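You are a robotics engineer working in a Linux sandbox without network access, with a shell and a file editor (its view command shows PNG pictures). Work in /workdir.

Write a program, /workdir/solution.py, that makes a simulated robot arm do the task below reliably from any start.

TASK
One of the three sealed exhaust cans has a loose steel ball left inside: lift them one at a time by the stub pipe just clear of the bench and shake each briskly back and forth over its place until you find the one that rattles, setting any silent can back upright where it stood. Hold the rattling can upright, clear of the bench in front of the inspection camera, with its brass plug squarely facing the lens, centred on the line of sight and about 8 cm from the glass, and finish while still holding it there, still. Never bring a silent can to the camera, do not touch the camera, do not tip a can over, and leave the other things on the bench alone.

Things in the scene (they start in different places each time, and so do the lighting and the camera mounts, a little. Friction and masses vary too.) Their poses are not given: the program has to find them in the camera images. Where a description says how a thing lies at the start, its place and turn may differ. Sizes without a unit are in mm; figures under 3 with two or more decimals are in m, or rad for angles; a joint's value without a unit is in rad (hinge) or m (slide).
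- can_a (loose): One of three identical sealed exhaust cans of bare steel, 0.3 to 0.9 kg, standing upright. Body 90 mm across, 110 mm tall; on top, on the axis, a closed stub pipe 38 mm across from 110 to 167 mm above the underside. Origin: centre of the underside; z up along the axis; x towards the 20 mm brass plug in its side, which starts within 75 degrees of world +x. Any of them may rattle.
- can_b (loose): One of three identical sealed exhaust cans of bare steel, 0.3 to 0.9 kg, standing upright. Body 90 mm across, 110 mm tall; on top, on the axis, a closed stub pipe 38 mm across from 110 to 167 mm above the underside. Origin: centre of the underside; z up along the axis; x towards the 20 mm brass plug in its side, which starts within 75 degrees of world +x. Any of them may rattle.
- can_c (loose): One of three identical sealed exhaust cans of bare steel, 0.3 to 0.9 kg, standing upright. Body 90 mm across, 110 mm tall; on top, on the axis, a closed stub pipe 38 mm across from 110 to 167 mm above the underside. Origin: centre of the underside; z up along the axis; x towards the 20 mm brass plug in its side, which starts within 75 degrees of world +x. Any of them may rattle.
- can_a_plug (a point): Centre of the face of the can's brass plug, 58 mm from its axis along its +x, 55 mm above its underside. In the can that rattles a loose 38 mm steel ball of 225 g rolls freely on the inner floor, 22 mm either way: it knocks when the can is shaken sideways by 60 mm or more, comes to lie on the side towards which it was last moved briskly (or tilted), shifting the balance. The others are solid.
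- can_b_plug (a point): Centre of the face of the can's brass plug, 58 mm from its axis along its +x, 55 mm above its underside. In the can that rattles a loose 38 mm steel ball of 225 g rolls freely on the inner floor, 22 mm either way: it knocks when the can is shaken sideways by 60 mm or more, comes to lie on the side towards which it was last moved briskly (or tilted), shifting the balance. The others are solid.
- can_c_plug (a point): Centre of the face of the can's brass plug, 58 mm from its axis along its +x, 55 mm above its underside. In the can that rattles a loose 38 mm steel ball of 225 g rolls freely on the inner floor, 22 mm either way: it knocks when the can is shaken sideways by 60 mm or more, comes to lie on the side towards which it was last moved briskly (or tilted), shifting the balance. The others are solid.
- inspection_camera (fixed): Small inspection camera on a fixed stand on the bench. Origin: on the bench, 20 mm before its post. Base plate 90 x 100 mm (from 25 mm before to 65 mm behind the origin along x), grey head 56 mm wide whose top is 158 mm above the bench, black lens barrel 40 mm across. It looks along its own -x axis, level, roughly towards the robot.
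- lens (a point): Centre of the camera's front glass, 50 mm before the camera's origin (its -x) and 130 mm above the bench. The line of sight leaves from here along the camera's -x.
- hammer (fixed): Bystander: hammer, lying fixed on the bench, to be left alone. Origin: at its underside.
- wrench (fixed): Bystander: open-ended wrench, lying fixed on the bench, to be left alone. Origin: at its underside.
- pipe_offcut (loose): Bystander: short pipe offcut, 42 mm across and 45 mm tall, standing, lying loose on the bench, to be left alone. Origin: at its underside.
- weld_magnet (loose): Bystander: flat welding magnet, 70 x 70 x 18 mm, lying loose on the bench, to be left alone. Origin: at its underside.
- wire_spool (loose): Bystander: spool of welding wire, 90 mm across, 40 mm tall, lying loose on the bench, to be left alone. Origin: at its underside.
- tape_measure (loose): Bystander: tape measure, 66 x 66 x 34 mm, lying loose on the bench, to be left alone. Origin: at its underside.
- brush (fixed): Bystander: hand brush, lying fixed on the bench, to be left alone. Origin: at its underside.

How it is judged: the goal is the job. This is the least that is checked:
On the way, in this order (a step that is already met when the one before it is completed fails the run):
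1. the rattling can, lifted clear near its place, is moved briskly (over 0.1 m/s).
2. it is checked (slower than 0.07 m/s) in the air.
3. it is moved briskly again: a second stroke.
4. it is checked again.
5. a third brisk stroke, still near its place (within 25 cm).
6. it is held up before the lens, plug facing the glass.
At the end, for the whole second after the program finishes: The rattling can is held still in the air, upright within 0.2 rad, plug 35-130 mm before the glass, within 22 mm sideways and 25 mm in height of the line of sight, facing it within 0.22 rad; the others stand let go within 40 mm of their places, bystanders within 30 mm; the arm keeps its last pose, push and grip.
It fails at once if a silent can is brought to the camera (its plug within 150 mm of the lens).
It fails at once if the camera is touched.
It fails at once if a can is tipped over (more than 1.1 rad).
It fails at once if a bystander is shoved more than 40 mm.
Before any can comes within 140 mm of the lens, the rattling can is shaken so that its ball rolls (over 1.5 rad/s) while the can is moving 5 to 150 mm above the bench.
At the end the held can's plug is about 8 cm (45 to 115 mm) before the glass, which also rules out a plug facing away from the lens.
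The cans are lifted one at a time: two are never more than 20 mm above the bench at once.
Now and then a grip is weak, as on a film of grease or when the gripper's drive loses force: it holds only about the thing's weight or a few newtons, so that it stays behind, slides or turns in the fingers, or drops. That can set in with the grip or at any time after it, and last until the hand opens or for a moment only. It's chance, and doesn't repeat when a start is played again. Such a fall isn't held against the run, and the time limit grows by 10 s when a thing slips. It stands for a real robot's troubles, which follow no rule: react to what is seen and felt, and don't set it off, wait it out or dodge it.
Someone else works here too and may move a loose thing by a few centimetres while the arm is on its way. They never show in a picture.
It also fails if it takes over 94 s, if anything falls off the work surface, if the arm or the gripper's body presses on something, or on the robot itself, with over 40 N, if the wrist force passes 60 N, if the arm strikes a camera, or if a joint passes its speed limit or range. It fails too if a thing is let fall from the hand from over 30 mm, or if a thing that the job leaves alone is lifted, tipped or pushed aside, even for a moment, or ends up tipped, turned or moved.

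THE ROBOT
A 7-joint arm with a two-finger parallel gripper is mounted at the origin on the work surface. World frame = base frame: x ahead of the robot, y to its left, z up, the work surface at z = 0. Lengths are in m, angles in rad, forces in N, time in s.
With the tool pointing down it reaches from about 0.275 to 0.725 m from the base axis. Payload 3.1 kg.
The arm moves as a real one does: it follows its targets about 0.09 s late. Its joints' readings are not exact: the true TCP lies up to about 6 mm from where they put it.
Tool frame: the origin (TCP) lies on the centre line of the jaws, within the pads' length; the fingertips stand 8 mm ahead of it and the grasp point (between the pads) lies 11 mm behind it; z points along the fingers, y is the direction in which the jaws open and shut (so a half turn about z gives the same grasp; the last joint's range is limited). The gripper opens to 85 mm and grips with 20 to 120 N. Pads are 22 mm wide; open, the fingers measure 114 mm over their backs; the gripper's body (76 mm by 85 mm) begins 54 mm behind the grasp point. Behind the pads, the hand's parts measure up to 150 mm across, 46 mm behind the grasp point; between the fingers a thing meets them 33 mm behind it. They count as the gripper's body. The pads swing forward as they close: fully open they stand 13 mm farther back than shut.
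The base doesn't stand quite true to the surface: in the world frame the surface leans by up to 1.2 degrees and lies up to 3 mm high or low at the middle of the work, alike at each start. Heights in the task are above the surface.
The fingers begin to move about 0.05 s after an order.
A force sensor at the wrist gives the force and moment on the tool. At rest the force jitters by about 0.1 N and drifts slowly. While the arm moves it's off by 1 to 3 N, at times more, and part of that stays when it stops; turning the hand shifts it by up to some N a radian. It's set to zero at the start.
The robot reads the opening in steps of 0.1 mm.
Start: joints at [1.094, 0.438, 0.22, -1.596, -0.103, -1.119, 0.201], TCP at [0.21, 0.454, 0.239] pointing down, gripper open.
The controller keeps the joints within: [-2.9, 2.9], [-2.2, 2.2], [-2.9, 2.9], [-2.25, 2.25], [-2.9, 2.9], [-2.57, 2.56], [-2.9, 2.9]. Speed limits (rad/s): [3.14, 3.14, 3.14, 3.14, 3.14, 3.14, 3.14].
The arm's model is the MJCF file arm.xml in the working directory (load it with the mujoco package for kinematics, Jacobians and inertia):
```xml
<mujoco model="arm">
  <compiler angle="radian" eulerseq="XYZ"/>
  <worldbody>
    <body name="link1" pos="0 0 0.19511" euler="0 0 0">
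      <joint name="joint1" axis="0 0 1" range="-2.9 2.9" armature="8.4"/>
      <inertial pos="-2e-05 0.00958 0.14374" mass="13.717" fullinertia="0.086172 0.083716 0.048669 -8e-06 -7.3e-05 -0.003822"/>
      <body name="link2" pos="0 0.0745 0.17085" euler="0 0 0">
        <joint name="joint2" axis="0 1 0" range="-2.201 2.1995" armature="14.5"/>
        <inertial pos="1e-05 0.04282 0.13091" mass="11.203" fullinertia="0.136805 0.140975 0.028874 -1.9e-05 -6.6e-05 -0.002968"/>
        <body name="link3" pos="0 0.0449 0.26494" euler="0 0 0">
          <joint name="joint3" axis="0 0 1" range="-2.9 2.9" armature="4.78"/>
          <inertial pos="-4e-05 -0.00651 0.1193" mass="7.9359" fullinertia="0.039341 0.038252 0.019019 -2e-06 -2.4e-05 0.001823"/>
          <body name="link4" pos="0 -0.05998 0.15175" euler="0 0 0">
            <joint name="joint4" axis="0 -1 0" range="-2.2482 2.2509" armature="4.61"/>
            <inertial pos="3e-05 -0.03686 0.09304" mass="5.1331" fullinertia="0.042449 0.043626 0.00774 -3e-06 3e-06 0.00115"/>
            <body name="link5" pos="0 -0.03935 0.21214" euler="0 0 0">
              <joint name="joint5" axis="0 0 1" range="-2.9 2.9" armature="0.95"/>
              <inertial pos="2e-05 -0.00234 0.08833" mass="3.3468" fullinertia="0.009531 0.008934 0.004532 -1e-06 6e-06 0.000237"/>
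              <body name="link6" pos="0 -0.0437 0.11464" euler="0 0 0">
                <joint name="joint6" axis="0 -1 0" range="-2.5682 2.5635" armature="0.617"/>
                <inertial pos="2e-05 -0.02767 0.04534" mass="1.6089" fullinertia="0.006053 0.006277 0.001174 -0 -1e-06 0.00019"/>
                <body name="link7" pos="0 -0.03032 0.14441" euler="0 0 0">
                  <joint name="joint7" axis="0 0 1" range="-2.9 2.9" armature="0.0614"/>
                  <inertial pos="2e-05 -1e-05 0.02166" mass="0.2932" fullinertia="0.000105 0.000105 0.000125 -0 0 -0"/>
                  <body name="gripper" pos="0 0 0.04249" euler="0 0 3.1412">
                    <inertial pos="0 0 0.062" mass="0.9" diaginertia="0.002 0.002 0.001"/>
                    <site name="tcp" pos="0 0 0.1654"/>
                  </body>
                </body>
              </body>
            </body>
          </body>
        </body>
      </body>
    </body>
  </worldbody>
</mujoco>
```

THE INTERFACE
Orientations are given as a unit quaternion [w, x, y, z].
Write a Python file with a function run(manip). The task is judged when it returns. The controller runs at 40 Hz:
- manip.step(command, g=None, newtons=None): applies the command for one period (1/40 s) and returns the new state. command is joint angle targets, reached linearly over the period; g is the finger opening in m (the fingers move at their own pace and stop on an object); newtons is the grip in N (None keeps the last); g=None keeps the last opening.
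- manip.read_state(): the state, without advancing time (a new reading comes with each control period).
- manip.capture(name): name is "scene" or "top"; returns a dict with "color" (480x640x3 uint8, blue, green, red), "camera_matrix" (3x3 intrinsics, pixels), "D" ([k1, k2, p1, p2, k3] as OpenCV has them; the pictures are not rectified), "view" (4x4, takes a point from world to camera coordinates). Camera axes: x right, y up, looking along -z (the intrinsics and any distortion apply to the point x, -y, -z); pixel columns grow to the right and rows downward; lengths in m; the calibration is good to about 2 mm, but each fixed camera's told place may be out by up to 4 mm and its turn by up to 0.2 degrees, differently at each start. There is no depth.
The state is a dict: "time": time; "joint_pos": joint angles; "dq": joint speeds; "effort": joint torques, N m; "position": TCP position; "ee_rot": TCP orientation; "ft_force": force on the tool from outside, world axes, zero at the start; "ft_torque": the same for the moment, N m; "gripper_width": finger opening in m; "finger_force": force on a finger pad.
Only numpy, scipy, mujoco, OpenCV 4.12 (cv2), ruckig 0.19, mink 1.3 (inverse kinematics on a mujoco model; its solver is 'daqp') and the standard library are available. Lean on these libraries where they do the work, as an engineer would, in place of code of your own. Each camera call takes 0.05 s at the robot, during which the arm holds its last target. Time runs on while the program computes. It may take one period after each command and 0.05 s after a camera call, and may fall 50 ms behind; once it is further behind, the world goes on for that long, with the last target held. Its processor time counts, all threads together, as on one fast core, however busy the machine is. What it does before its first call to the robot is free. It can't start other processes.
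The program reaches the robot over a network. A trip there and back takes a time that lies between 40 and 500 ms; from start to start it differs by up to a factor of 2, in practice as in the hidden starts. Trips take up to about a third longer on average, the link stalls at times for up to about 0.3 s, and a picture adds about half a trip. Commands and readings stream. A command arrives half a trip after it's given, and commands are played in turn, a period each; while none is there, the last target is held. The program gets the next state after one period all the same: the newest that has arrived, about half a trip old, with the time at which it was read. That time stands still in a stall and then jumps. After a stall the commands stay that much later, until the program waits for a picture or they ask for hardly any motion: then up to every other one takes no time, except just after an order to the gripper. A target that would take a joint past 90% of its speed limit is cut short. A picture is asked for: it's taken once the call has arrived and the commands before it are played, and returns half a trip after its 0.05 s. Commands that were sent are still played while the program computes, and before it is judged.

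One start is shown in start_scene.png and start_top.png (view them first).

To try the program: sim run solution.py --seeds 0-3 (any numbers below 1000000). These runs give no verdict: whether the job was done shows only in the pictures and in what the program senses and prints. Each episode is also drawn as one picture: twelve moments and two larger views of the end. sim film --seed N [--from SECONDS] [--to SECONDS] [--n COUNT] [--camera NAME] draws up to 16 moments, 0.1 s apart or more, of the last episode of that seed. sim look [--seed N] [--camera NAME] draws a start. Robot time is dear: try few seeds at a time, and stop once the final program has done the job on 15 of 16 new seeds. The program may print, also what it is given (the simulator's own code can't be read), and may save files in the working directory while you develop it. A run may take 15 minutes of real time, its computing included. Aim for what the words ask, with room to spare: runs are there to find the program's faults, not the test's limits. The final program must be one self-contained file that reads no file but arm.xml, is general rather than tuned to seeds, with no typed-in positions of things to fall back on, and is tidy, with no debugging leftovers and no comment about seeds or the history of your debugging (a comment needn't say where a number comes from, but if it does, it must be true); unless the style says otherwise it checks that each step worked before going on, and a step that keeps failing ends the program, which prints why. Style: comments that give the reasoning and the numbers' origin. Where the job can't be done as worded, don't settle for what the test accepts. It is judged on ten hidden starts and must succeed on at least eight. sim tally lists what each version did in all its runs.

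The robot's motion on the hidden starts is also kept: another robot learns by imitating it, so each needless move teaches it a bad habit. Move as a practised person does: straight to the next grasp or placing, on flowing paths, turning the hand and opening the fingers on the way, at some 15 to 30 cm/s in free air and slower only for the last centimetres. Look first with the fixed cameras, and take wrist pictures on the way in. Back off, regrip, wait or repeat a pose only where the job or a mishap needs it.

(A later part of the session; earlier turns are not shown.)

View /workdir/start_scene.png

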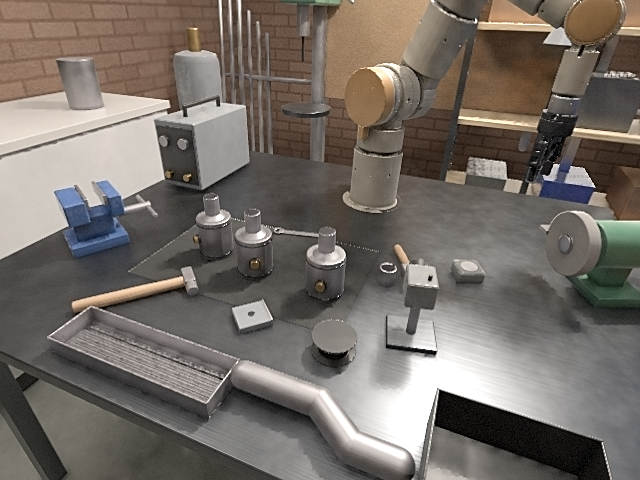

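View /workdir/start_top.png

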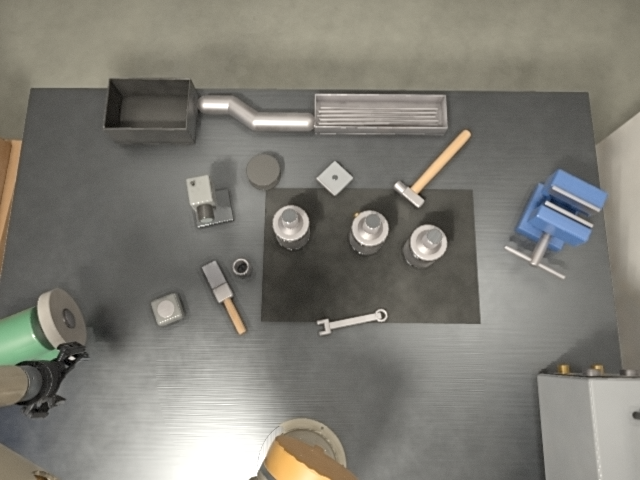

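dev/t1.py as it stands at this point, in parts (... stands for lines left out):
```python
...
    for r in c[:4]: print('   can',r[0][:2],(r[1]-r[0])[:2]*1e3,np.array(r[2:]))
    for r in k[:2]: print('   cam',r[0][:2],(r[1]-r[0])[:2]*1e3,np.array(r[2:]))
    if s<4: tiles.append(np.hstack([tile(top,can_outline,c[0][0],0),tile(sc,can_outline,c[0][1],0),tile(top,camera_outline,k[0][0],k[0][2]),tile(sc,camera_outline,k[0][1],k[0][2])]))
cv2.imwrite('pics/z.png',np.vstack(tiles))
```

```bash
cd /workdir; cat > solution.py <<'E'
"""Find the exhaust can that rattles and hold it up to the inspection camera.

Seeing   The cans and the inspection camera are found by fitting their outlines to the edges
         in the two fixed pictures. Later the arm hides the bench from above, so the cans are
         followed, standing or held, in the scene picture alone.
Hearing  At 40 Hz a knock is lost in the arm's own ringing, but the ball stays on the side to
         which it was last thrown. So the last two strokes of a shake each end in a short rest,
         and the wrist moments in the two rests are compared.
Mishaps  A can that stays behind, slides or drops is set down or found again, and taken anew.

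A hand pose is (x, y, z, jaw): the TCP with the tool pointing down, and the heading along
which the jaws shut. Units are m, rad, N and s.
"""
from collections import deque, namedtuple
from dataclasses import dataclass

import cv2
import mink
import mujoco
import numpy as np
from ruckig import InputParameter, Ruckig, Trajectory
from scipy.optimize import least_squares
from scipy.sparse.csgraph import dijkstra

cv2.setNumThreads(1)        # the time of all threads counts, so more of them gain nothing

# Sizes from the task description.
DT = 1 / 40
OPEN = 0.085
CAN_R, CAN_H = 0.045, 0.110
STUB_R, STUB_TOP = 0.019, 0.167
PLUG_OUT, PLUG_Z = 0.058, 0.055
PLUG_RANGE = np.radians(75)
LENS_X, LENS_Z, BARREL_R = -0.050, 0.130, 0.020
STANDOFF = 0.080
SPOOL_R, SPOOL_H = 0.045, 0.040
# Boxes of the inspection camera: front x, back x, half width, bottom z, top z. The head's
# length and bottom and the plate's thickness are not given; they were matched to pictures.
HEAD = (-0.015, 0.055, 0.028, 0.102, 0.158)
PLATE = (-0.025, 0.065, 0.050, 0.0, 0.010)

# Heights of the TCP above a can's underside.
GRASP_Z = 0.136     # tips 18 mm above the shoulder, stub top 13 mm short of the hand's inside
HOVER_Z = 0.195     # open tips about 3 cm above the stub, which stays in the scene camera's view
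# Heights of a held can's underside above the bench.
LOW_LIFT = 0.025    # just clear; also passes over the 18 mm magnet
HIGH_LIFT = 0.060   # where the lane is cramped: passes over the 45 mm offcut
SHOW_LIFT = LENS_Z - PLUG_Z

GRIP = 45.0         # five times the heaviest can's weight; more only makes mishaps harsher
HALF_STROKE = 0.040  # 80 mm strokes; the ball is said to knock from 60 mm
# The ball changing sides shifts the moment by 0.225 kg * 9.81 * 44 mm = 0.097 N m at most.
# Between the two limits the test is taken again.
SILENT_BELOW, RATTLES_ABOVE = 0.030, 0.050
TRIES = 4           # per can, before the program gives up

Pace = namedtuple("Pace", "speed accel jerk")
TRAVEL = Pace(0.28, 0.9, 6.0)
CARRY = Pace(0.22, 0.6, 4.0)
NEAR = Pace(0.14, 0.6, 5.0)
LIFT = Pace(0.14, 0.4, 2.0)      # a soft start: the arm swerves a little as it sets off upwards
BRISK = Pace(0.38, 3.0, 50.0)    # an 80 mm stroke in 0.4 s

UP = np.array([0.0, 0.0, 1.0])


class Failure(Exception):
    """The job cannot go on."""


class Mishap(Exception):
    """The hand has no sound hold of the can, which must be taken anew."""


def rot_z(angle):
    c, s = np.cos(angle), np.sin(angle)
    return np.array([[c, -s, 0.0], [s, c, 0.0], [0.0, 0.0, 1.0]])


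def heading(angle):
    return rot_z(angle)[:, 0]


def bearing(v):
    return np.arctan2(v[1], v[0])


def wrap(angle):
    return (angle + np.pi) % (2 * np.pi) - np.pi


def apart(a, b):
    """Distance seen from above."""
    return np.linalg.norm(a[..., :2] - b[..., :2], axis=-1)


def segment_distance(points, a, b):
    """Distance, seen from above, of points from the segment a-b."""
    along, rel = (b - a)[:2], (points - a)[..., :2]
    share = np.clip(rel @ along / max(along @ along, 1e-12), 0, 1)
    return np.linalg.norm(rel - share[..., None] * along, axis=-1)


# ---------------------------------------------------------------- pictures and outlines

def sample(image, pixels):
    return cv2.remap(image, pixels.astype(np.float32), None, cv2.INTER_LINEAR)


class Picture:
    """One calibrated picture with its grey-level gradients."""

    def __init__(self, shot):
        self.bgr = shot["color"]
        self.K, self.D = shot["camera_matrix"], shot["D"]
        to_opencv = np.diag([1.0, -1.0, -1.0]) @ shot["view"][:3]
        self.R, self.t = to_opencv[:, :3], to_opencv[:, 3]
        self.eye = -self.R.T @ self.t
        grey = cv2.cvtColor(self.bgr, cv2.COLOR_BGR2GRAY).astype(np.float32)
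        self.grey = cv2.GaussianBlur(grey, (0, 0), 0.7)
        self.gx = cv2.Sobel(self.grey, cv2.CV_32F, 1, 0, scale=1 / 8)
        self.gy = cv2.Sobel(self.grey, cv2.CV_32F, 0, 1, scale=1 / 8)

    def project(self, points):
        """OpenCV's lens model; cv2.projectPoints is too slow here, as it also builds Jacobians."""
        c = points @ self.R.T + self.t
        x, y = c[..., 0] / c[..., 2], c[..., 1] / c[..., 2]
        k1, k2, p1, p2, k3 = self.D
        r2 = x * x + y * y
        radial = 1 + r2 * (k1 + r2 * (k2 + r2 * k3))
        u = x * radial + 2 * p1 * x * y + p2 * (r2 + 2 * x * x)
        v = y * radial + 2 * p2 * x * y + p1 * (r2 + 2 * y * y)
        return np.stack([self.K[0, 0] * u + self.K[0, 2], self.K[1, 1] * v + self.K[1, 2]], -1)

    def support(self, outline, origin, yaw, shifts, soft=4.0):
        """How well edges follow an outline at each shift: 1 is perfect, 0 is chance.

        Gradients above `soft` grey levels a pixel count about alike, so glare cannot outvote
        the faint edges. Their sign is ignored: steel shows both lighter and darker than the bench.
        """
        R = rot_z(yaw)
        points, tangents = outline(R.T @ (self.eye - origin))
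        points, tangents = points @ R.T + origin, tangents @ R.T
        d = self.project(points + 1e-3 * tangents) - self.project(points)
        dx, dy = (d / np.linalg.norm(d, axis=1, keepdims=True)).T
        pixels = self.project(points + shifts[:, None])
        gx, gy = sample(self.gx, pixels), sample(self.gy, pixels)
        across, along = np.abs(gx * dy - gy * dx), np.abs(gx * dx + gy * dy)
        return ((across - along) / (np.hypot(gx, gy) + soft)).mean(1)

    def fit(self, outline, origin, reach, yaw=0.0, axes=np.eye(3)[:2], step=0.003):
        """Best place of an outline within `reach` along two axes, and its support there."""
        for half, pitch, soft in ((reach, step, 4.0), (step, step / 4, 12.0)):
            ticks = np.arange(-half, half + pitch / 2, pitch)
            shifts = np.stack(np.meshgrid(ticks, ticks), -1).reshape(-1, 2) @ axes
            origin = origin + shifts[self.support(outline, origin, yaw, shifts, soft).argmax()]
        return origin, self.support(outline, origin, yaw, np.zeros((1, 3)))[0]

    def plug_support(self, base, others, yaws):
        """For each yaw of the can at `base`, the evidence of brass where its plug would show.

        Steel in that spot counts against, a hidden plug counts as nothing. So a plug seen in
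        no picture is put where it would indeed be hidden.
        """
        b, _, r = cv2.split(self.bgr.astype(np.float32))
        warmth = (r - b) / (r + b + 40)
        warmth -= np.median(warmth[::8, ::8])       # the tint of the lighting
        brass = np.clip((warmth - 0.08) / 0.14, -0.3, 1.0)
        disc = join([arc(0.003, 0, 4), arc(0.008, 0, 10)])[0]
        plug = np.vstack([np.c_[np.full(len(disc), PLUG_OUT - back), disc[:, 0], disc[:, 1] + PLUG_Z]
                          for back in (0.001, 0.004, 0.007)])
        points = base + np.stack([plug @ rot_z(yaw).T for yaw in yaws])
        ray = self.eye - points
        seen = np.ones(points.shape[:2], bool)
        for can in [base, *others]:
            # Hidden if the ray passes within the body's radius before rising over its shoulder.
            rel = points - can
            share = -(rel[..., :2] * ray[..., :2]).sum(-1) / (ray[..., :2] ** 2).sum(-1)
            share = np.clip(share, 0, np.maximum(CAN_H - rel[..., 2], 0) / ray[..., 2])
            seen &= apart(rel + share[..., None] * ray, np.zeros(2)) > CAN_R + 0.001
        return (sample(brass, self.project(points)) * seen).mean(1)


# An outline is a pair of arrays, points and unit tangents, in the thing's own frame. The
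# outline functions take the eye's place in that frame and give the edges it can see.

def arc(radius, z, count, centre=0.0, half_angle=np.pi):
    angles = centre + half_angle * ((2 * np.arange(count) + 1) / count - 1)
    c, s = np.cos(angles), np.sin(angles)
    return np.c_[radius * c, radius * s, np.full(count, z)], np.c_[-s, c, np.zeros(count)]


def line(a, b, count):
    a, b = np.asarray(a, float), np.asarray(b, float)
    share = np.linspace(0.1, 0.9, count)[:, None]       # the corners are rounded
    return a + share * (b - a), np.tile((b - a) / np.linalg.norm(b - a), (count, 1))


def join(parts):
    return np.vstack([p for p, _ in parts]), np.vstack([t for _, t in parts])


def flanks(eye, radius, z0, z1, count):
    sides = [radius * heading(bearing(eye) + turn) for turn in (-np.pi / 2, np.pi / 2)]
    return [line(side + z0 * UP, side + z1 * UP, count) for side in sides]


def body_outline(eye):
    """A can from the side without its stub, which the fingers hide when it is held."""
    return join([arc(CAN_R, CAN_H, 32, bearing(eye), 2.3), arc(CAN_R, 0.001, 10, bearing(eye), 1.3),
                 *flanks(eye, CAN_R, 0.0, CAN_H, 12)])


def can_outline(eye):
    stub_top = arc(STUB_R, STUB_TOP, 16)
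    if eye[2] > 1.5 * np.hypot(eye[0], eye[1]):         # from above only the two rims are clear
        return join([stub_top, arc(CAN_R, CAN_H, 40)])
    return join([stub_top, body_outline(eye), *flanks(eye, STUB_R, CAN_H + 0.01, STUB_TOP, 7)])


def box_corners(box):
    x0, x1, w = box[:3]
    return [(x0, -w), (x1, -w), (x1, w), (x0, w)]


def box_top(box, count):
    corners = box_corners(box)
    return join([line((*corners[i - 1], box[4]), (*corners[i], box[4]), count) for i in range(4)])


def camera_outline(eye):
    x0, x1, w, z0, z1 = HEAD
    parts = [box_top(HEAD, 12)]
    corners = box_corners(HEAD)
    faces_seen = [eye[1] < -w, eye[0] > x1, eye[1] > w, eye[0] < x0]
    for i, corner in enumerate(corners):
        if faces_seen[i]:
            parts.append(line((*corner, z0), (*corners[(i + 1) % 4], z0), 6))
        if faces_seen[i] != faces_seen[i - 1]:
            parts.append(line((*corner, z0), (*corner, z1), 6))
    if eye[0] < x0:                                     # the barrel shows from the front only
        side = np.cross([1.0, 0.0, 0.0], eye - LENS_Z * UP)
        side *= BARREL_R / np.linalg.norm(side)
        parts += [line(s + [LENS_X, 0, LENS_Z], s + [x0 - 0.005, 0, LENS_Z], 5) for s in (-side, side)]
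    # Of the plate's rim keep the points whose rays miss the box around head and barrel.
    points, tangents = box_top(PLATE, 10)
    a, b = ((np.array(c) - points) / (eye - points) for c in ((LENS_X, -w, z0), (x1, w, z1)))
    seen = np.minimum(a, b).max(1) > np.maximum(a, b).min(1)
    return join(parts + [(points[seen], tangents[seen])])


# ---------------------------------------------------------------- the first look

# A plan view of the bench in front of the robot, a little more than the arm can reach.
CELL = 0.0025
PLAN = np.stack(np.meshgrid(np.arange(0.22, 0.85, CELL), np.arange(-0.60, 0.60, CELL), [0.0],
                            indexing="ij"), -1)[:, :, 0]


def plan_edges(picture, z):
    """Edge directions in the level plane at height z, as cosine and sine of the double angle."""
    flat = sample(picture.grey, picture.project(PLAN + z * UP))
    gx = cv2.Sobel(flat, cv2.CV_32F, 0, 1, scale=1 / 8)
    gy = cv2.Sobel(flat, cv2.CV_32F, 1, 0, scale=1 / 8)
    norm = gx * gx + gy * gy + 6.0 ** 2                 # fainter gradients are mostly texture
    return (gx * gx - gy * gy) / norm, 2 * gx * gy / norm


def plan_match(edges, outline, yaw=0.0):
    """Support for a level outline at every cell of the plan at once, by correlation."""
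    points, tangents = (v @ rot_z(yaw).T for v in outline)
    half = int(np.abs(points[:, :2]).max() / CELL) + 2
    cells = tuple((np.round(points[:, :2] / CELL).astype(int) + half).T)
    normal = 2 * bearing(tangents.T) + np.pi
    score = 0.0
    for edge, weight in zip(edges, (np.cos(normal), np.sin(normal))):
        kernel = np.zeros((2 * half + 1, 2 * half + 1), np.float32)
        np.add.at(kernel, cells, weight / len(points))
        score = score + cv2.filter2D(edge, -1, kernel)
    return score


def both_views(top_score, scene_score):
    """The low scene camera turns small height errors into up to 2 cm along x: allow for that."""
    return top_score + cv2.dilate(scene_score, np.ones((17, 9), np.uint8))


def peaks(score, count, spacing):
    score = score.copy()
    for _ in range(count):
        cell = np.unravel_index(score.argmax(), score.shape)
        yield cell
        score[apart(PLAN, PLAN[cell]) < spacing] = -np.inf


def triangulate(pictures, places, height):
    """One place from the fits in both pictures, of a thing whose edges lie about `height` up.

    Each line of sight is good to some 2.5 mm, and the bench lies within some 8 mm of z = 0.
    """
    def misfit(place):
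        rows = [(pic.project(place + height * UP) - pic.project(seen + height * UP))
                * np.linalg.norm(place - pic.eye) / pic.K[0, 0] / 0.0025
                for pic, seen in zip(pictures, places)]
        return np.r_[np.concatenate(rows), place[2] / 0.008]
    return least_squares(misfit, places[0], x_scale=0.01).x


def candidate(top, scene, outline, place, yaw=0.0):
    """Fit a rough place in each picture: the weaker of the two supports, and the two fits."""
    in_top, top_support = top.fit(outline, place, 0.006, yaw)
    in_scene, scene_support = scene.fit(outline, in_top, 0.027, yaw)
    return min(top_support, scene_support), in_top, in_scene


def find_cans(top, scene):
    """The three cans' fits in the two pictures."""
    score = (plan_match(plan_edges(top, CAN_H), arc(CAN_R, 0, 120))
             + 0.5 * plan_match(plan_edges(top, STUB_TOP), arc(STUB_R, 0, 48)))
    found = [candidate(top, scene, can_outline, PLAN[cell]) for cell in peaks(score, 5, 1.8 * CAN_R)]
    found.sort(key=lambda c: -c[0])
    if found[2][0] < 0.25:      # in sample pictures cans scored about 0.4 or more, other things 0.2
        raise Failure("cannot make out three cans")
    return [c[1:] for c in found[:3]]


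def find_camera(top, scene):
    """The inspection camera's origin and yaw. It looks roughly towards the robot."""
    edges = [plan_edges(pic, HEAD[4]) for pic in (top, scene)]
    yaws = np.arange(-0.6, 0.91, 0.15)
    scores = np.array([both_views(*(plan_match(e, box_top(HEAD, 24), yaw) for e in edges)) for yaw in yaws])
    found = []
    for cell in peaks(scores.max(0), 5, 0.04):
        yaw = yaws[scores[:, cell[0], cell[1]].argmax()]
        found.append((*candidate(top, scene, camera_outline, PLAN[cell], yaw), yaw))
    _, *places, yaw = max(found, key=lambda c: c[0])
    yaws = yaw + np.arange(-0.175, 0.176, 0.025)
    fits = [[pic.fit(camera_outline, place, 0.004, yaw, step=0.002)
             for pic, place in zip((top, scene), places)] for yaw in yaws]
    support = np.array([(a[1] + b[1]) / 2 for a, b in fits])
    best = support.argmax()
    if support[best] < 0.33:    # in sample pictures it scored about 0.5, other things 0.3 at most
        raise Failure("cannot make out the inspection camera")
    return triangulate((top, scene), [place for place, _ in fits[best]], LENS_Z), yaws[best]


def find_clutter(top, scene, cans):
    """Points of the plan taken by anything but the cans.

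    Bystanders have sharp edges, far stronger than those of shadows. A false point costs no
    more than a higher lift. Only the dark spool hardly shows, so it is sought by its rim.
    """
    pixels = top.project(PLAN + 0.03 * UP)              # the bystanders' tops are about this high
    contrast = 100 * np.log1p(sample(top.grey, pixels) / 30)     # alike in light and in shade
    taken = cv2.Canny(contrast.astype(np.uint8), 90, 140, L2gradient=True) > 0
    hull = join([arc(r + 0.006, z, 24) for r, z in
                 ((CAN_R, 0), (PLUG_OUT, PLUG_Z), (CAN_R, CAN_H), (STUB_R, STUB_TOP))])[0]
    covered = np.zeros(top.grey.shape, np.uint8)
    for can in cans:
        cv2.fillConvexPoly(covered, cv2.convexHull(top.project(hull + can).round().astype(np.int32)), 1)
    free = sample(covered, pixels) == 0
    rim = both_views(*(plan_match(plan_edges(pic, SPOOL_H), arc(SPOOL_R, 0, 120)) for pic in (top, scene)))
    spool = PLAN[next(peaks(np.where(free, rim, -np.inf), 1, 0.0))]
    return np.vstack([PLAN[taken & free], spool + arc(SPOOL_R, 0, 36)[0]])


@dataclass(eq=False)
class Can:
    place: np.ndarray           # centre of the underside, where it last stood
    yaw: float                  # heading of the plug
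    bias: np.ndarray            # the scene picture's fit less the place that both pictures gave
    home: np.ndarray = None     # where it stood when first lifted
    rattles: bool = None        # None until it has been shaken


class Bench:
    """What is known of the things on the bench."""

    def __init__(self, top, scene):
        fits = find_cans(top, scene)
        places = [triangulate((top, scene), fit, CAN_H) for fit in fits]
        self.camera, self.camera_yaw = find_camera(top, scene)
        self.lens = self.camera + LENS_X * heading(self.camera_yaw) + LENS_Z * UP
        self.clutter = find_clutter(top, scene, [fit[0] for fit in fits])

        # The bench's plane through the four things. The cans may stand in one line, so two
        # more rows hold the slopes small: 2 mm of height error weighs as much as 0.7 degrees.
        known = np.array([*places, self.camera])
        rows = np.vstack([np.c_[known[:, :2], np.ones(4)], np.eye(3)[:2] * 0.002 / 0.012])
        self.plane = np.linalg.lstsq(rows, np.r_[known[:, 2], 0, 0], rcond=None)[0]

        self.cans = []
        yaws = np.linspace(-PLUG_RANGE, PLUG_RANGE, 76)
        for place, fit in zip(places, fits):
            brass = sum(pic.plug_support(fit[i], [f[i] for f in fits if f is not fit], yaws)
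                        for i, pic in enumerate((top, scene)))
            place = self.below(place)
            bias = scene.fit(can_outline, place, 0.009)[0] - place
            self.cans.append(Can(place, yaws[brass.argmax()], bias))

    def below(self, point):
        """The point of the bench under a point or a hand pose."""
        return np.array([point[0], point[1], self.plane @ [point[0], point[1], 1.0]])

    def others(self, can):
        return np.array([c.place for c in self.cans if c is not can])

    def follow(self, scene, can, reach=0.06):
        """Update a standing can from a scene picture. False if it cannot be made out."""
        place, support = scene.fit(can_outline, can.place + can.bias, reach)
        if apart(place - can.bias, can.place) > 0.02:   # the bench is at another height there
            place, support = scene.fit(can_outline, self.below(place), 0.009)
        place = self.below(place - can.bias)
        if support < 0.25 or apart(self.others(can), place).min() < 1.8 * CAN_R:
            return False
        if apart(place, can.place) > 0.005:             # less is the noise of a single view
            can.place = place
            self.read_plug(scene, can, place + can.bias)
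        return True

    def read_plug(self, scene, can, base):
        """Update a can's yaw from a scene picture. False if the plug does not show well."""
        yaws = can.yaw + np.radians(np.arange(-100, 101))
        brass = scene.plug_support(base, self.others(can), yaws)
        yaw = yaws[brass >= 0.9 * brass.max()].mean() if brass.max() > 0.2 else None
        # Near the can's outline the plug hardly moves in the picture as the can turns.
        if yaw is None or abs(wrap(yaw - bearing(scene.eye - base))) > 1.1:
            return False
        can.yaw = wrap(yaw)
        return True

    def lane(self, can, jaw):
        """Heading and lift for shaking a can: the roomiest lane, and the nearest to `jaw`."""
        def room(angle):
            a, b = (can.place + side * HALF_STROKE * heading(angle) for side in (-1, 1))
            # Tall things must be missed at any lift; plugs are counted as part of the cans.
            # Nothing may come near the lens before the shake, so it gets a wide berth.
            tall = min(segment_distance(self.others(can), a, b).min() - CAN_R - PLUG_OUT,
                       segment_distance(self.lens, a, b) - 0.14)
            return tall, segment_distance(self.clutter, a, b).min() - CAN_R

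        def merit(angle):       # room beyond 4 cm is worth nothing; a radian of turn, 2 mm
            tall, low = room(angle)
            return 3 * min(tall, 0.04) + min(low, 0.04) - 0.002 * abs(angle - jaw)

        angle = max(jaw + np.radians(np.arange(-90, 90, 10)), key=merit)
        return angle, LOW_LIFT if room(angle)[1] > 0.025 else HIGH_LIFT

    def nears_lens(self, can, jaw):
        """Would shaking bring the plug within 2 cm of the 150 mm forbidden to a silent can?"""
        angle, lift = self.lane(can, jaw)
        plug = can.place + PLUG_OUT * heading(can.yaw) + (PLUG_Z + lift) * UP
        sweep = plug + np.linspace(-HALF_STROKE, HALF_STROKE, 9)[:, None] * heading(angle)
        return np.linalg.norm(sweep - self.lens, axis=1).min() < 0.17

    def show_place(self):
        """Where the underside of the shown can belongs."""
        return self.lens - (STANDOFF + PLUG_OUT) * heading(self.camera_yaw) - PLUG_Z * UP

    def posts(self, can):
        """What a can carried low must go around: the other cans, the lens and the camera's head."""
        return np.vstack([self.others(can), self.lens, self.camera + 0.03 * heading(self.camera_yaw)])

    def route(self, can, start, goal):
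        """Corners of the shortest low way between the posts, or None if there is none."""
        posts = self.posts(can)
        ring = arc(0.15, 0, 16)[0]
        nodes = np.vstack([post + ring for post in posts[:2]])
        radius = apart(nodes, np.zeros(2))
        nodes = np.vstack([start[:3], goal[:3], nodes[(radius > 0.30) & (radius < 0.70)]])
        # 35 mm between two cans' bodies, or as much as there is at the two ends of the way.
        keep = np.minimum(0.125, np.minimum(apart(posts, start), apart(posts, goal)) - 0.002)
        cost = np.zeros((len(nodes), len(nodes)))
        for i, j in zip(*np.triu_indices(len(nodes), 1)):
            if ((segment_distance(posts, nodes[i], nodes[j]) > keep).all()
                    and segment_distance(np.zeros(3), nodes[i], nodes[j]) > 0.29):
                cost[i, j] = apart(nodes[i], nodes[j]) + 0.05       # the surcharge saves corners
        length, toward_goal = dijkstra(cost, directed=False, indices=1, return_predecessors=True)
        if length[0] > 1.5 * apart(start, goal) + 0.2:              # none, or too roundabout
            return None
        corners, node = [], toward_goal[0]
        while node != 1:
            corners.append(nodes[node])
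            node = toward_goal[node]
        return corners

    def free_spot(self, can, near):
        """The nearest place in easy reach where a can may be stood with 2 cm or more to spare."""
        spots = PLAN[::4, ::4].reshape(-1, 3)
        for spot in spots[np.argsort(apart(spots, near))]:
            if (0.33 < np.hypot(*spot[:2]) < 0.68 and apart(self.posts(can), spot).min() > 0.135
                    and apart(self.clutter, spot).min() > CAN_R + 0.025):
                return self.below(spot)
        raise Failure("there is no room to set the can down")


# ---------------------------------------------------------------- the arm

# One straight stretch of a move. The next one sets off while `blend` metres of this one remain.
Leg = namedtuple("Leg", "point jaw pace blend", defaults=[0.0])


def progress(length, pace):
    """Share of a stretch done at each control period, from rest to rest with limited jerk."""
    wish, motion = InputParameter(1), Trajectory(1)
    wish.current_position, wish.target_position = [0.0], [length]
    wish.max_velocity, wish.max_acceleration, wish.max_jerk = ([limit] for limit in pace)
    Ruckig(1).calculate(wish, motion)
    count = int(np.ceil(motion.duration / DT))
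    return np.array([motion.at_time(motion.duration * (i + 1) / count)[0][0] for i in range(count)]) / length


class Arm:
    """Streams hand poses to the robot and keeps its latest readings."""

    def __init__(self, manip):
        model = mujoco.MjModel.from_xml_path("arm.xml")
        self.config = mink.Configuration(model)
        self.tool = mink.FrameTask("tcp", "site", position_cost=1.0, orientation_cost=0.5)
        # The seventh freedom is spent on keeping the elbow's swivel (joint 3) as it starts.
        self.swivel = mink.PostureTask(model, cost=[0, 0, 0.01, 0, 0, 0, 0])
        self.limits = [mink.ConfigurationLimit(model)]
        self.manip = manip
        self.state = manip.read_state()
        self.readings = deque([self.state], maxlen=40)
        self.config.update(self.state["joint_pos"])
        self.swivel.set_target_from_configuration(self.config)
        tcp = self.config.get_transform_frame_to_world("tcp", "site")
        self.pose = np.r_[tcp.translation(), bearing(tcp.rotation().as_matrix()[:, 1])]

    @property
    def point(self):
        return self.pose[:3]

    @property
    def jaw(self):
        return self.pose[3]

    def look(self, name="scene"):
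        return Picture(self.manip.capture(name))

    def recent(self, key, count):
        return np.array([state[key] for state in self.readings][-count:])

    def lift_force(self, count=4):
        return self.recent("ft_force", count)[:, 2].mean()

    def last_joint(self, point, jaw):
        """About where joint 7 would stand: it makes up for the base's turn and the hand's."""
        return self.config.q[6] + bearing(point) - bearing(self.point) - (jaw - self.jaw)

    def send(self, pose, opening=None):
        """Command one period. True if it brought a new reading, which it does not in a stall."""
        across = heading(pose[3])
        turn = mink.SO3.from_matrix(np.c_[np.cross(across, -UP), across, -UP])
        self.tool.set_target(mink.SE3.from_rotation_and_translation(turn, pose[:3]))
        for _ in range(2):
            velocity = mink.solve_ik(self.config, [self.tool, self.swivel], DT, "daqp",
                                     damping=1e-8, limits=self.limits)
            self.config.integrate_inplace(velocity, DT)
        if np.linalg.norm(self.tool.compute_error(self.config)[:3]) > 0.01:
            raise Failure("a pose is out of the arm's reach")
        self.pose = np.array(pose)
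        self.state = self.manip.step(self.config.q, opening, None if opening is None else GRIP)
        fresh = self.state["time"] > self.readings[-1]["time"]
        if fresh:
            self.readings.append(self.state)
        return fresh

    def hold(self, count, until=lambda: False):
        """Keep the pose for `count` new readings, or until a condition holds; say if it did."""
        while count > 0:
            if self.send(self.pose):
                count -= 1
                if until():
                    return True
        return False

    def settle(self):
        """Wait until the readings, which run late, show the arm at its target."""
        if not self.hold(60, lambda: np.linalg.norm(self.state["position"] - self.point) < 0.004):
            raise Failure("the arm does not reach its target")

    def move(self, *legs, alarm=lambda: False):
        """Follow legs that overlap in time, so corners are rounded. False if the alarm stops it."""
        steps, start, corner = np.zeros((0, 4)), 0, self.pose
        for leg in legs:
            change = np.r_[leg.point, leg.jaw] - corner
            corner = corner + change
            # A radian of turn counts as 14 cm, which keeps the hand under 2 rad/s.
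            length = max(np.linalg.norm(change[:3]), 0.14 * abs(change[3]))
            if length < 1e-4:
                continue
            share = progress(length, leg.pace)
            steps = np.pad(steps, ((0, max(start + len(share) - len(steps), 0)), (0, 0)))
            steps[start:start + len(share)] += np.diff(share, prepend=0.0)[:, None] * change
            start += 1 + np.argmax((1 - share) * length <= leg.blend + 1e-9)
        for step in steps:
            self.send(self.pose + step)
            if alarm():
                for share in (0.8, 0.6, 0.4, 0.2):      # brake over 0.1 s
                    self.send(self.pose + share * step)
                return False
        return True


# ---------------------------------------------------------------- the job

class Job:
    def __init__(self, manip):
        self.arm = Arm(manip)
        self.bench = Bench(self.arm.look("top"), self.arm.look())
        self.hang = GRASP_Z     # how far the held can's underside is below the TCP
        self.laden = 0.0        # the vertical wrist force with the can hanging still
        self.weight = 0.0

    def run(self):
        for _ in range(2):      # if all three seem silent, one was misheard: go round once more
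            untried = list(self.bench.cans)
            while untried:
                # Nearest first. But a can that would near the lens comes last: by then it can
                # only be the one that rattles.
                can = min(untried, key=lambda c: (self.bench.nears_lens(c, self.arm.jaw),
                                                  apart(c.place, self.arm.point)))
                untried.remove(can)
                can.rattles = None
                self.deal_with(can)
                if can.rattles:
                    return
        raise Failure("none of the cans rattles")

    def deal_with(self, can):
        """Shake a can, then show it or put it back. After a mishap, do what is still undone."""
        for _ in range(TRIES):
            try:
                self.pick(can)
                if can.rattles is None:
                    self.shake(can)
                if can.rattles:
                    self.show(can)
                else:
                    self.put_down(can, can.home)
                return
            except Mishap as mishap:
                print(f"{self.arm.state['time']:.1f} s: {mishap}")
                self.recover(can)
                if can.rattles is False and apart(can.place, can.home) < 0.015:
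                    return
        raise Failure(f"no sound hold of a can in {TRIES} tries")

    # ---- senses

    def gripping(self):
        """The 38 mm stub reads about 37 mm between the squeezed pads."""
        return abs(self.arm.state["gripper_width"] - 2 * STUB_R) < 0.006

    def hold_failing(self):
        """The jaws are empty, or their force has been gone for 0.1 s."""
        return not self.gripping() or self.arm.recent("finger_force", 4).max() < 0.25 * GRIP

    def can_lost(self):
        """As above, or the bench has taken the weight. Not while the hand turns: that shifts Fz."""
        return self.hold_failing() or self.arm.lift_force(6) - self.laden > max(2.0, 0.6 * self.weight)

    def watch_held(self, can):
        """Measure in a picture how the can hangs. Returns where it is and if its plug showed."""
        scene = self.arm.look()
        expected = self.arm.point - GRASP_Z * UP + can.bias
        # The fingers fix its distance from the camera, so one view gives height and side.
        axes = np.array([heading(bearing(scene.eye - expected) + np.pi / 2), UP])
        base, support = max((scene.fit(body_outline, expected - drop * UP, 0.012, axes=axes)
                             for drop in (0.0, 0.024)), key=lambda fit: fit[1])
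        if support < 0.15 or not self.gripping():
            raise Mishap("the can is not in the hand")
        self.hang = self.arm.point[2] - base[2]
        return base - can.bias, self.bench.read_plug(scene, can, base)

    def check_hold(self, can):
        """Look at the held can and insist that at least half the pads' 37 mm is on its stub."""
        seen = self.watch_held(can)
        if self.hang > GRASP_Z + 0.016 or self.hold_failing():
            raise Mishap("the can has slid in the fingers")
        return seen

    # ---- steps

    def grasp_plan(self, can):
        """Jaw heading and lift. Shaken along the jaws, the can cannot swing between the pads."""
        arm, bench = self.arm, self.bench
        angle, lift = bench.lane(can, arm.jaw)

        def cost(jaw):          # joint 7 must also allow the turn to the lens, with 0.5 rad spare
            ends = (arm.last_joint(can.place, jaw),
                    arm.last_joint(bench.show_place(), jaw + wrap(bench.camera_yaw - can.yaw)))
            return abs(jaw - arm.jaw) + 100 * max(np.abs(ends).max() - 2.4, 0.0)

        return min(angle + np.pi * np.arange(-1, 2), key=cost), lift

    def rise(self):
        """The leg that takes the open fingers up past the stubs before they move sideways."""
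        clear = self.bench.below(self.arm.point) + (HOVER_Z + 0.015) * UP
        return [Leg(clear, self.arm.jaw, TRAVEL, 0.025)] if self.arm.point[2] < clear[2] - 0.025 else []

    def pick(self, can):
        arm, bench = self.arm, self.bench
        arm.move(*self.rise(), Leg(can.place + HOVER_Z * UP, self.grasp_plan(can)[0], TRAVEL))

        # A last look, as someone may have moved this can or a neighbour meanwhile.
        scene, aimed_at = arm.look(), can.place
        for other in bench.cans:
            if other is not can:
                bench.follow(scene, other)
        if not (bench.follow(scene, can) or bench.follow(scene, can, reach=0.12)):
            raise Mishap("the can is not where it was")
        jaw, lift = self.grasp_plan(can)
        shift = [Leg(can.place + HOVER_Z * UP, jaw, NEAR, 0.008)] if can.place is not aimed_at else []
        free = arm.lift_force()
        if not arm.move(*shift, Leg(can.place + GRASP_Z * UP, jaw, NEAR),
                        alarm=lambda: arm.lift_force(2) > free + 10.0):
            raise Mishap("the fingers met something on the way down")

        arm.send(arm.pose, 0.0)
        empty = arm.lift_force()
        arm.hold(40, lambda: arm.state["finger_force"] > 0.7 * GRIP)
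        if not self.gripping() or arm.state["finger_force"] < 0.5 * GRIP:
            raise Mishap("the fingers did not close firmly on the stub")
        if can.home is None:
            can.home = can.place

        arm.move(Leg(arm.point + lift * UP, jaw, LIFT))
        self.check_hold(can)    # a can left behind can drag on the pads as hard as a light one weighs
        arm.hold(3)
        self.laden = arm.lift_force(3)
        self.weight = empty - self.laden

    def shake(self, can):
        """Shake the can over its place and tell whether its balance follows the strokes."""
        arm = self.arm
        centre, along = arm.point.copy(), heading(arm.jaw)

        def stroke(side):
            if not arm.move(Leg(centre + side * HALF_STROKE * along, arm.jaw, BRISK), alarm=self.can_lost):
                raise Mishap("the can slipped while being shaken")

        def moment():           # 0.3 s spans two or three swings of the arm's ringing
            if arm.hold(12, self.can_lost):
                raise Mishap("the can slipped while being shaken")
            return np.average(arm.recent("ft_torque", 12), 0, np.hanning(14)[1:-1]) @ np.cross(UP, along)

        stroke(1)
        stroke(-1)
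        shifts = []
        while can.rattles is None:
            stroke(1)
            arm.settle()
            arm.hold(7)         # the ball knocks and the worst of the ringing dies away
            ahead = moment()
            stroke(-1)
            arm.settle()
            self.check_hold(can)        # the picture fills the same wait at this end
            arm.hold(2)
            shifts.append(ahead - moment())
            shift = np.mean(shifts)
            if not SILENT_BELOW < shift < RATTLES_ABOVE or len(shifts) == 3:
                can.rattles = bool(shift > (SILENT_BELOW + RATTLES_ABOVE) / 2)
        print(f"{arm.state['time']:.1f} s: the can at ({can.home[0]:.2f}, {can.home[1]:.2f}) "
              f"{'rattles' if can.rattles else 'is silent'}: its balance shifts by {shift:.3f} N m")

    def put_down(self, can, place):
        """Stand the held can on `place`, feeling for the bench, and let go."""
        arm = self.arm
        laden = arm.lift_force()
        # The picture gives the hang to about 3 mm, so the brisk part ends 4 mm short.
        short = place + (max(self.hang, GRASP_Z) + 0.004) * UP
        over = np.r_[place[:2], max(arm.point[2], short[2])]
        if not arm.move(Leg(over, arm.jaw, CARRY, 0.015), Leg(short, arm.jaw, NEAR),
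                        alarm=lambda: not self.gripping()):
            raise Mishap("the can dropped on its way down")
        # The arm pushes back with some 12 N per mm. So the target never leads the last reading
        # by more than 2.5 mm, however late that is. Below its grasp height the can must be down.
        floor = place[2] + GRASP_Z - 0.003
        for _ in range(160):
            if arm.lift_force(1) - laden > 0.5 * self.weight + 1.5 or arm.point[2] < floor:
                break
            lowest = arm.state["position"][2] - 0.0025
            arm.send(np.r_[arm.point[:2], np.clip(lowest, arm.point[2] - 0.014 * DT, arm.point[2]), arm.jaw])
        else:
            raise Failure("the can does not come down on the bench")
        if not self.gripping():
            raise Mishap("the can dropped on its way down")
        can.place = place
        self.let_go()

    def let_go(self):
        arm = self.arm
        arm.send(arm.pose, OPEN)
        if not arm.hold(60, lambda: arm.state["gripper_width"] > 2 * STUB_R + 0.008):
            raise Failure("the gripper does not open")

    def carry(self, can, goal, jaw):
        """Take the held can to the TCP point `goal`: low, since it may drop, around the others."""
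        arm, bench = self.arm, self.bench
        corners, height = bench.route(can, arm.point, goal), goal[2]
        if corners is None:     # hemmed in: over their stubs then, with 3 cm to spare
            corners, height = [goal], bench.below(arm.point)[2] + self.hang + STUB_TOP + 0.03
        points = [np.r_[corner[:2], height] for corner in (arm.point, *corners)] + [goal]
        # The hand turns evenly along the way.
        way = np.cumsum([0.0] + [apart(a, b) for a, b in zip(points, points[1:])])
        jaws = arm.jaw + (jaw - arm.jaw) * (way + 1e-9) / (way[-1] + 1e-9)
        blends = [0.018] + [0.05] * len(corners) + [0.0]
        start_yaw, start_jaw = can.yaw, arm.jaw
        arrived = arm.move(*(Leg(p, j, CARRY, b) for p, j, b in zip(points, jaws, blends)),
                           alarm=self.hold_failing)
        can.yaw = wrap(start_yaw + arm.jaw - start_jaw)
        if not arrived:
            raise Mishap("the can slipped while being carried")

    def show(self, can):
        """Bring the plug before the lens, then check and trim until the picture agrees."""
        arm, bench = self.arm, self.bench
        target = bench.show_place()
        self.carry(can, target + self.hang * UP, arm.jaw + wrap(bench.camera_yaw - can.yaw))
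        for _ in range(5):
            arm.settle()
            hang, yaw = self.hang, can.yaw
            base, plug_seen = self.check_hold(can)
            if not plug_seen:
                raise Mishap("the plug does not show")
            off, turn = target - base, wrap(bench.camera_yaw - can.yaw)
            # These limits are about a third of what is allowed.
            if np.linalg.norm(off) > 0.008 or abs(turn) > 0.06:
                can.yaw = bench.camera_yaw
                arm.move(Leg(arm.point + off, arm.jaw + turn, NEAR))
            elif self.hang - hang > 0.004 or abs(wrap(can.yaw - yaw)) > 0.06:
                arm.hold(12)    # it has shifted since the last look: see that it has stopped
            elif arm.hold(4, self.hold_failing):
                raise Mishap("the grip gave way before the lens")
            else:
                print(f"{arm.state['time']:.1f} s: holding the rattling can before the lens")
                return
        raise Mishap("the can keeps shifting in the fingers")

    def recover(self, can):
        """End with the hand open above the cans and this one found standing on the bench."""
        arm, bench = self.arm, self.bench
        arm.hold(4)             # time for the jaws to close, if they are empty
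        if self.gripping() and can.home is not None:
            try:
                base, _ = self.watch_held(can)
                if base[2] > bench.below(base)[2] + 0.005:      # still hanging: stand it down
                    near_home = apart(base, can.home) < 2 * HALF_STROKE
                    self.put_down(can, can.home if near_home else bench.free_spot(can, base))
            except Mishap:
                pass            # it has left the hand after all, and is looked for below
        self.let_go()
        can.place = bench.below(arm.point)
        arm.move(*self.rise())
        for reach in (0.06, 0.12, 0.18):
            if bench.follow(arm.look(), can, reach):
                return
            arm.hold(16)        # it may still be rocking
        raise Failure("the can cannot be found standing upright")


def run(manip):
    try:
        Job(manip).run()
    except Failure as failure:
        print(f"Stopped: {failure}")
E
cat > dev/t4.py <<'E'
import sys,pickle,time,glob; sys.path.insert(0,'.')
from solution import *
np.set_printoptions(precision=3,suppress=True,linewidth=190)
tiles=[]
for f in sorted(glob.glob('data/s0*.pkl')):
    d=pickle.load(open(f,'rb')); t0=time.time()
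    top,sc=Picture(d['top']),Picture(d['scene']); b=Bench(top,sc); t1=time.time()-t0
    im=cv2.cvtColor(sample(top.grey,top.project(PLAN+.03*UP)).astype(np.uint8),cv2.COLOR_GRAY2BGR)
    px=lambda p:(int((p[1]+.6)/CELL+.5),int((p[0]-.22)/CELL+.5))
    for p in b.clutter: cv2.circle(im,px(p),0,(0,0,255))
    out=[]
    for c in b.cans:
        a,l=b.lane(c,-1.57); t0=time.time(); r=b.route(c,c.place-heading(a)*.04,b.show_place()); t2=time.time()-t0
        for s in (-1,1): cv2.circle(im,px(c.place+s*.04*heading(a)),18,(0,255,0) if l<.03 else (0,200,255))
        if r is not None: cv2.polylines(im,[np.array([px(p) for p in [c.place-heading(a)*.04,*r,b.show_place()]])],False,(255,150,0))
        out.append((round(np.degrees(c.yaw)),(c.bias[:2]*1e3).round().tolist(),bool(b.nears_lens(c,-1.57)),None if r is None else len(r)))
    print(f[-7:-4],round(t1,2),round(t2,3),round(b.camera_yaw,2),b.plane*1e3,out)
    tiles.append(im[::-1,::-1])
cv2.imwrite('pics/z.png',np.vstack([np.hstack(tiles[i*4:i*4+4]) for i in range(6)]))
E
python dev/t4.py
```

View /workdir/pics/z.png

```text
000 0.96 0.01 -0.17 [ 3.078 -6.752 -0.303] [(-75, [-2.0, -2.0], False, 1), (-63, [0.0, -1.0], False, 2), (45, [2.0, 0.0], False, 0)]
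001 0.77 0.01 -0.05 [ 1.445 -8.495 -7.091] [(15, [0.0, -2.0], False, 0), (57, [2.0, -2.0], False, 3), (-3, [-2.0, -5.0], False, 3)]
002 0.76 0.01 0.03 [ 1.441 -3.485  0.652] [(-61, [2.0, 2.0], False, 0), (-67, [0.0, 2.0], False, 3), (-67, [-2.0, 1.0], False, 4)]
003 0.76 0.012 -0.2 [ 0.673 -1.358 -1.129] [(1, [2.0, 2.0], False, 0), (-15, [-2.0, 0.0], False, 2), (-35, [-1.0, 1.0], False, None)]
004 0.76 0.011 0.18 [-4.963 -9.313  7.029] [(-57, [-1.0, 0.0], False, 0), (-19, [-2.0, -2.0], False, 1), (-63, [-2.0, -3.0], False, 2)]
005 0.75 0.013 0.08 [ 6.691 -7.92  -3.78 ] [(-75, [1.0, -1.0], False, 0), (-73, [3.0, 0.0], False, 1), (-43, [-4.0, -6.0], False, 4)]
006 0.78 0.01 -0.12 [-1.195 -3.655  2.356] [(37, [-1.0, -2.0], False, 1), (-13, [1.0, -1.0], False, 0), (-47, [-1.0, -2.0], False, 1)]
007 0.75 0.011 -0.1 [ 3.871 -7.819 -1.953] [(43, [2.0, 3.0], False, 1), (-19, [2.0, 2.0], False, 1), (-43, [-3.0, 0.0], False, 2)]
008 0.77 0.008 0.3 [ -1.472 -12.514  -0.238] [(31, [2.0, 1.0], False, 0), (-45, [0.0, -2.0], False, 2), (-47, [-2.0, -2.0], False, 2)]
009 0.75 0.011 0.23 [ 3.508 -5.642  0.77 ] [(47, [2.0, 1.0], False, 0), (53, [1.0, 2.0], False, 2), (-65, [-2.0, -1.0], False, 2)]
010 0.76 0.008 0.28 [ 2.876 -6.482 -3.822] [(47, [-2.0, -2.0], False, 2), (-61, [1.0, 0.0], False, 1), (-43, [1.0, 1.0], False, 0)]
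011 0.94 0.016 -0.07 [-0.317 -8.916 -0.455] [(-67, [-1.0, -4.0], False, 1), (-15, [1.0, -2.0], False, 0), (-63, [2.0, -4.0], False, 0)]
012 0.93 0.013 0.18 [ 2.353 -7.192 -5.268] [(11, [2.0, -1.0], False, 0), (-75, [-1.0, -3.0], False, 2), (-55, [0.0, -3.0], False, None)]
013 0.92 0.013 0.23 [  3.583 -11.884   1.219] [(-65, [1.0, 2.0], False, 0), (-57, [0.0, 0.0], False, 0), (43, [-2.0, 0.0], False, 1)]
014 0.9 0.011 0.28 [ 1.346 -3.918 -0.523] [(53, [1.0, -1.0], False, 0), (35, [-1.0, 1.0], False, 2), (-75, [0.0, -1.0], False, 1)]
015 0.95 0.013 0.3 [ 2.832 -7.867 -4.11 ] [(53, [-1.0, 3.0], False, 1), (-69, [3.0, 2.0], False, 0), (-25, [-1.0, 3.0], False, 5)]
016 0.93 0.007 0.3 [  3.162 -10.722  -7.87 ] [(75, [-1.0, 2.0], False, 4), (49, [2.0, 2.0], False, 3), (-5, [5.0, 4.0], False, 0)]
017 0.93 0.012 -0.07 [ 0.506 -7.686 -3.203] [(9, [1.0, -1.0], False, 1), (15, [-1.0, -2.0], False, 2), (-41, [3.0, -2.0], False, 1)]
018 0.9 0.008 -0.15 [ -3.118 -11.108  -2.04 ] [(33, [-1.0, 2.0], False, 0), (-71, [-2.0, -1.0], False, 4), (13, [1.0, 3.0], False, 1)]
019 0.63 0.007 -0.12 [  1.774 -10.907   1.416] [(9, [-2.0, -2.0], False, 2), (-11, [2.0, 0.0], False, 0), (-75, [-2.0, -1.0], False, 1)]
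020 0.65 0.006 0.05 [  0.113 -13.031  -0.262] [(65, [-1.0, 1.0], False, 1), (-53, [-2.0, 2.0], False, 3), (-5, [0.0, 2.0], False, 0)]
021 0.67 0.008 0.05 [ 0.243 -5.002  2.112] [(27, [2.0, 0.0], True, 1), (-75, [-1.0, -1.0], False, 1), (-73, [-3.0, -2.0], False, 1)]
022 0.66 0.008 -0.1 [ 1.671 -6.03  -2.407] [(49, [2.0, 2.0], True, None), (21, [-1.0, 2.0], False, 2), (-75, [-1.0, 2.0], False, 1)]
023 0.67 0.006 -0.17 [-0.14  -3.444  0.154] [(-35, [-1.0, 1.0], False, 2), (-73, [0.0, 2.0], False, 1), (-19, [1.0, 2.0], False, 0)]
```

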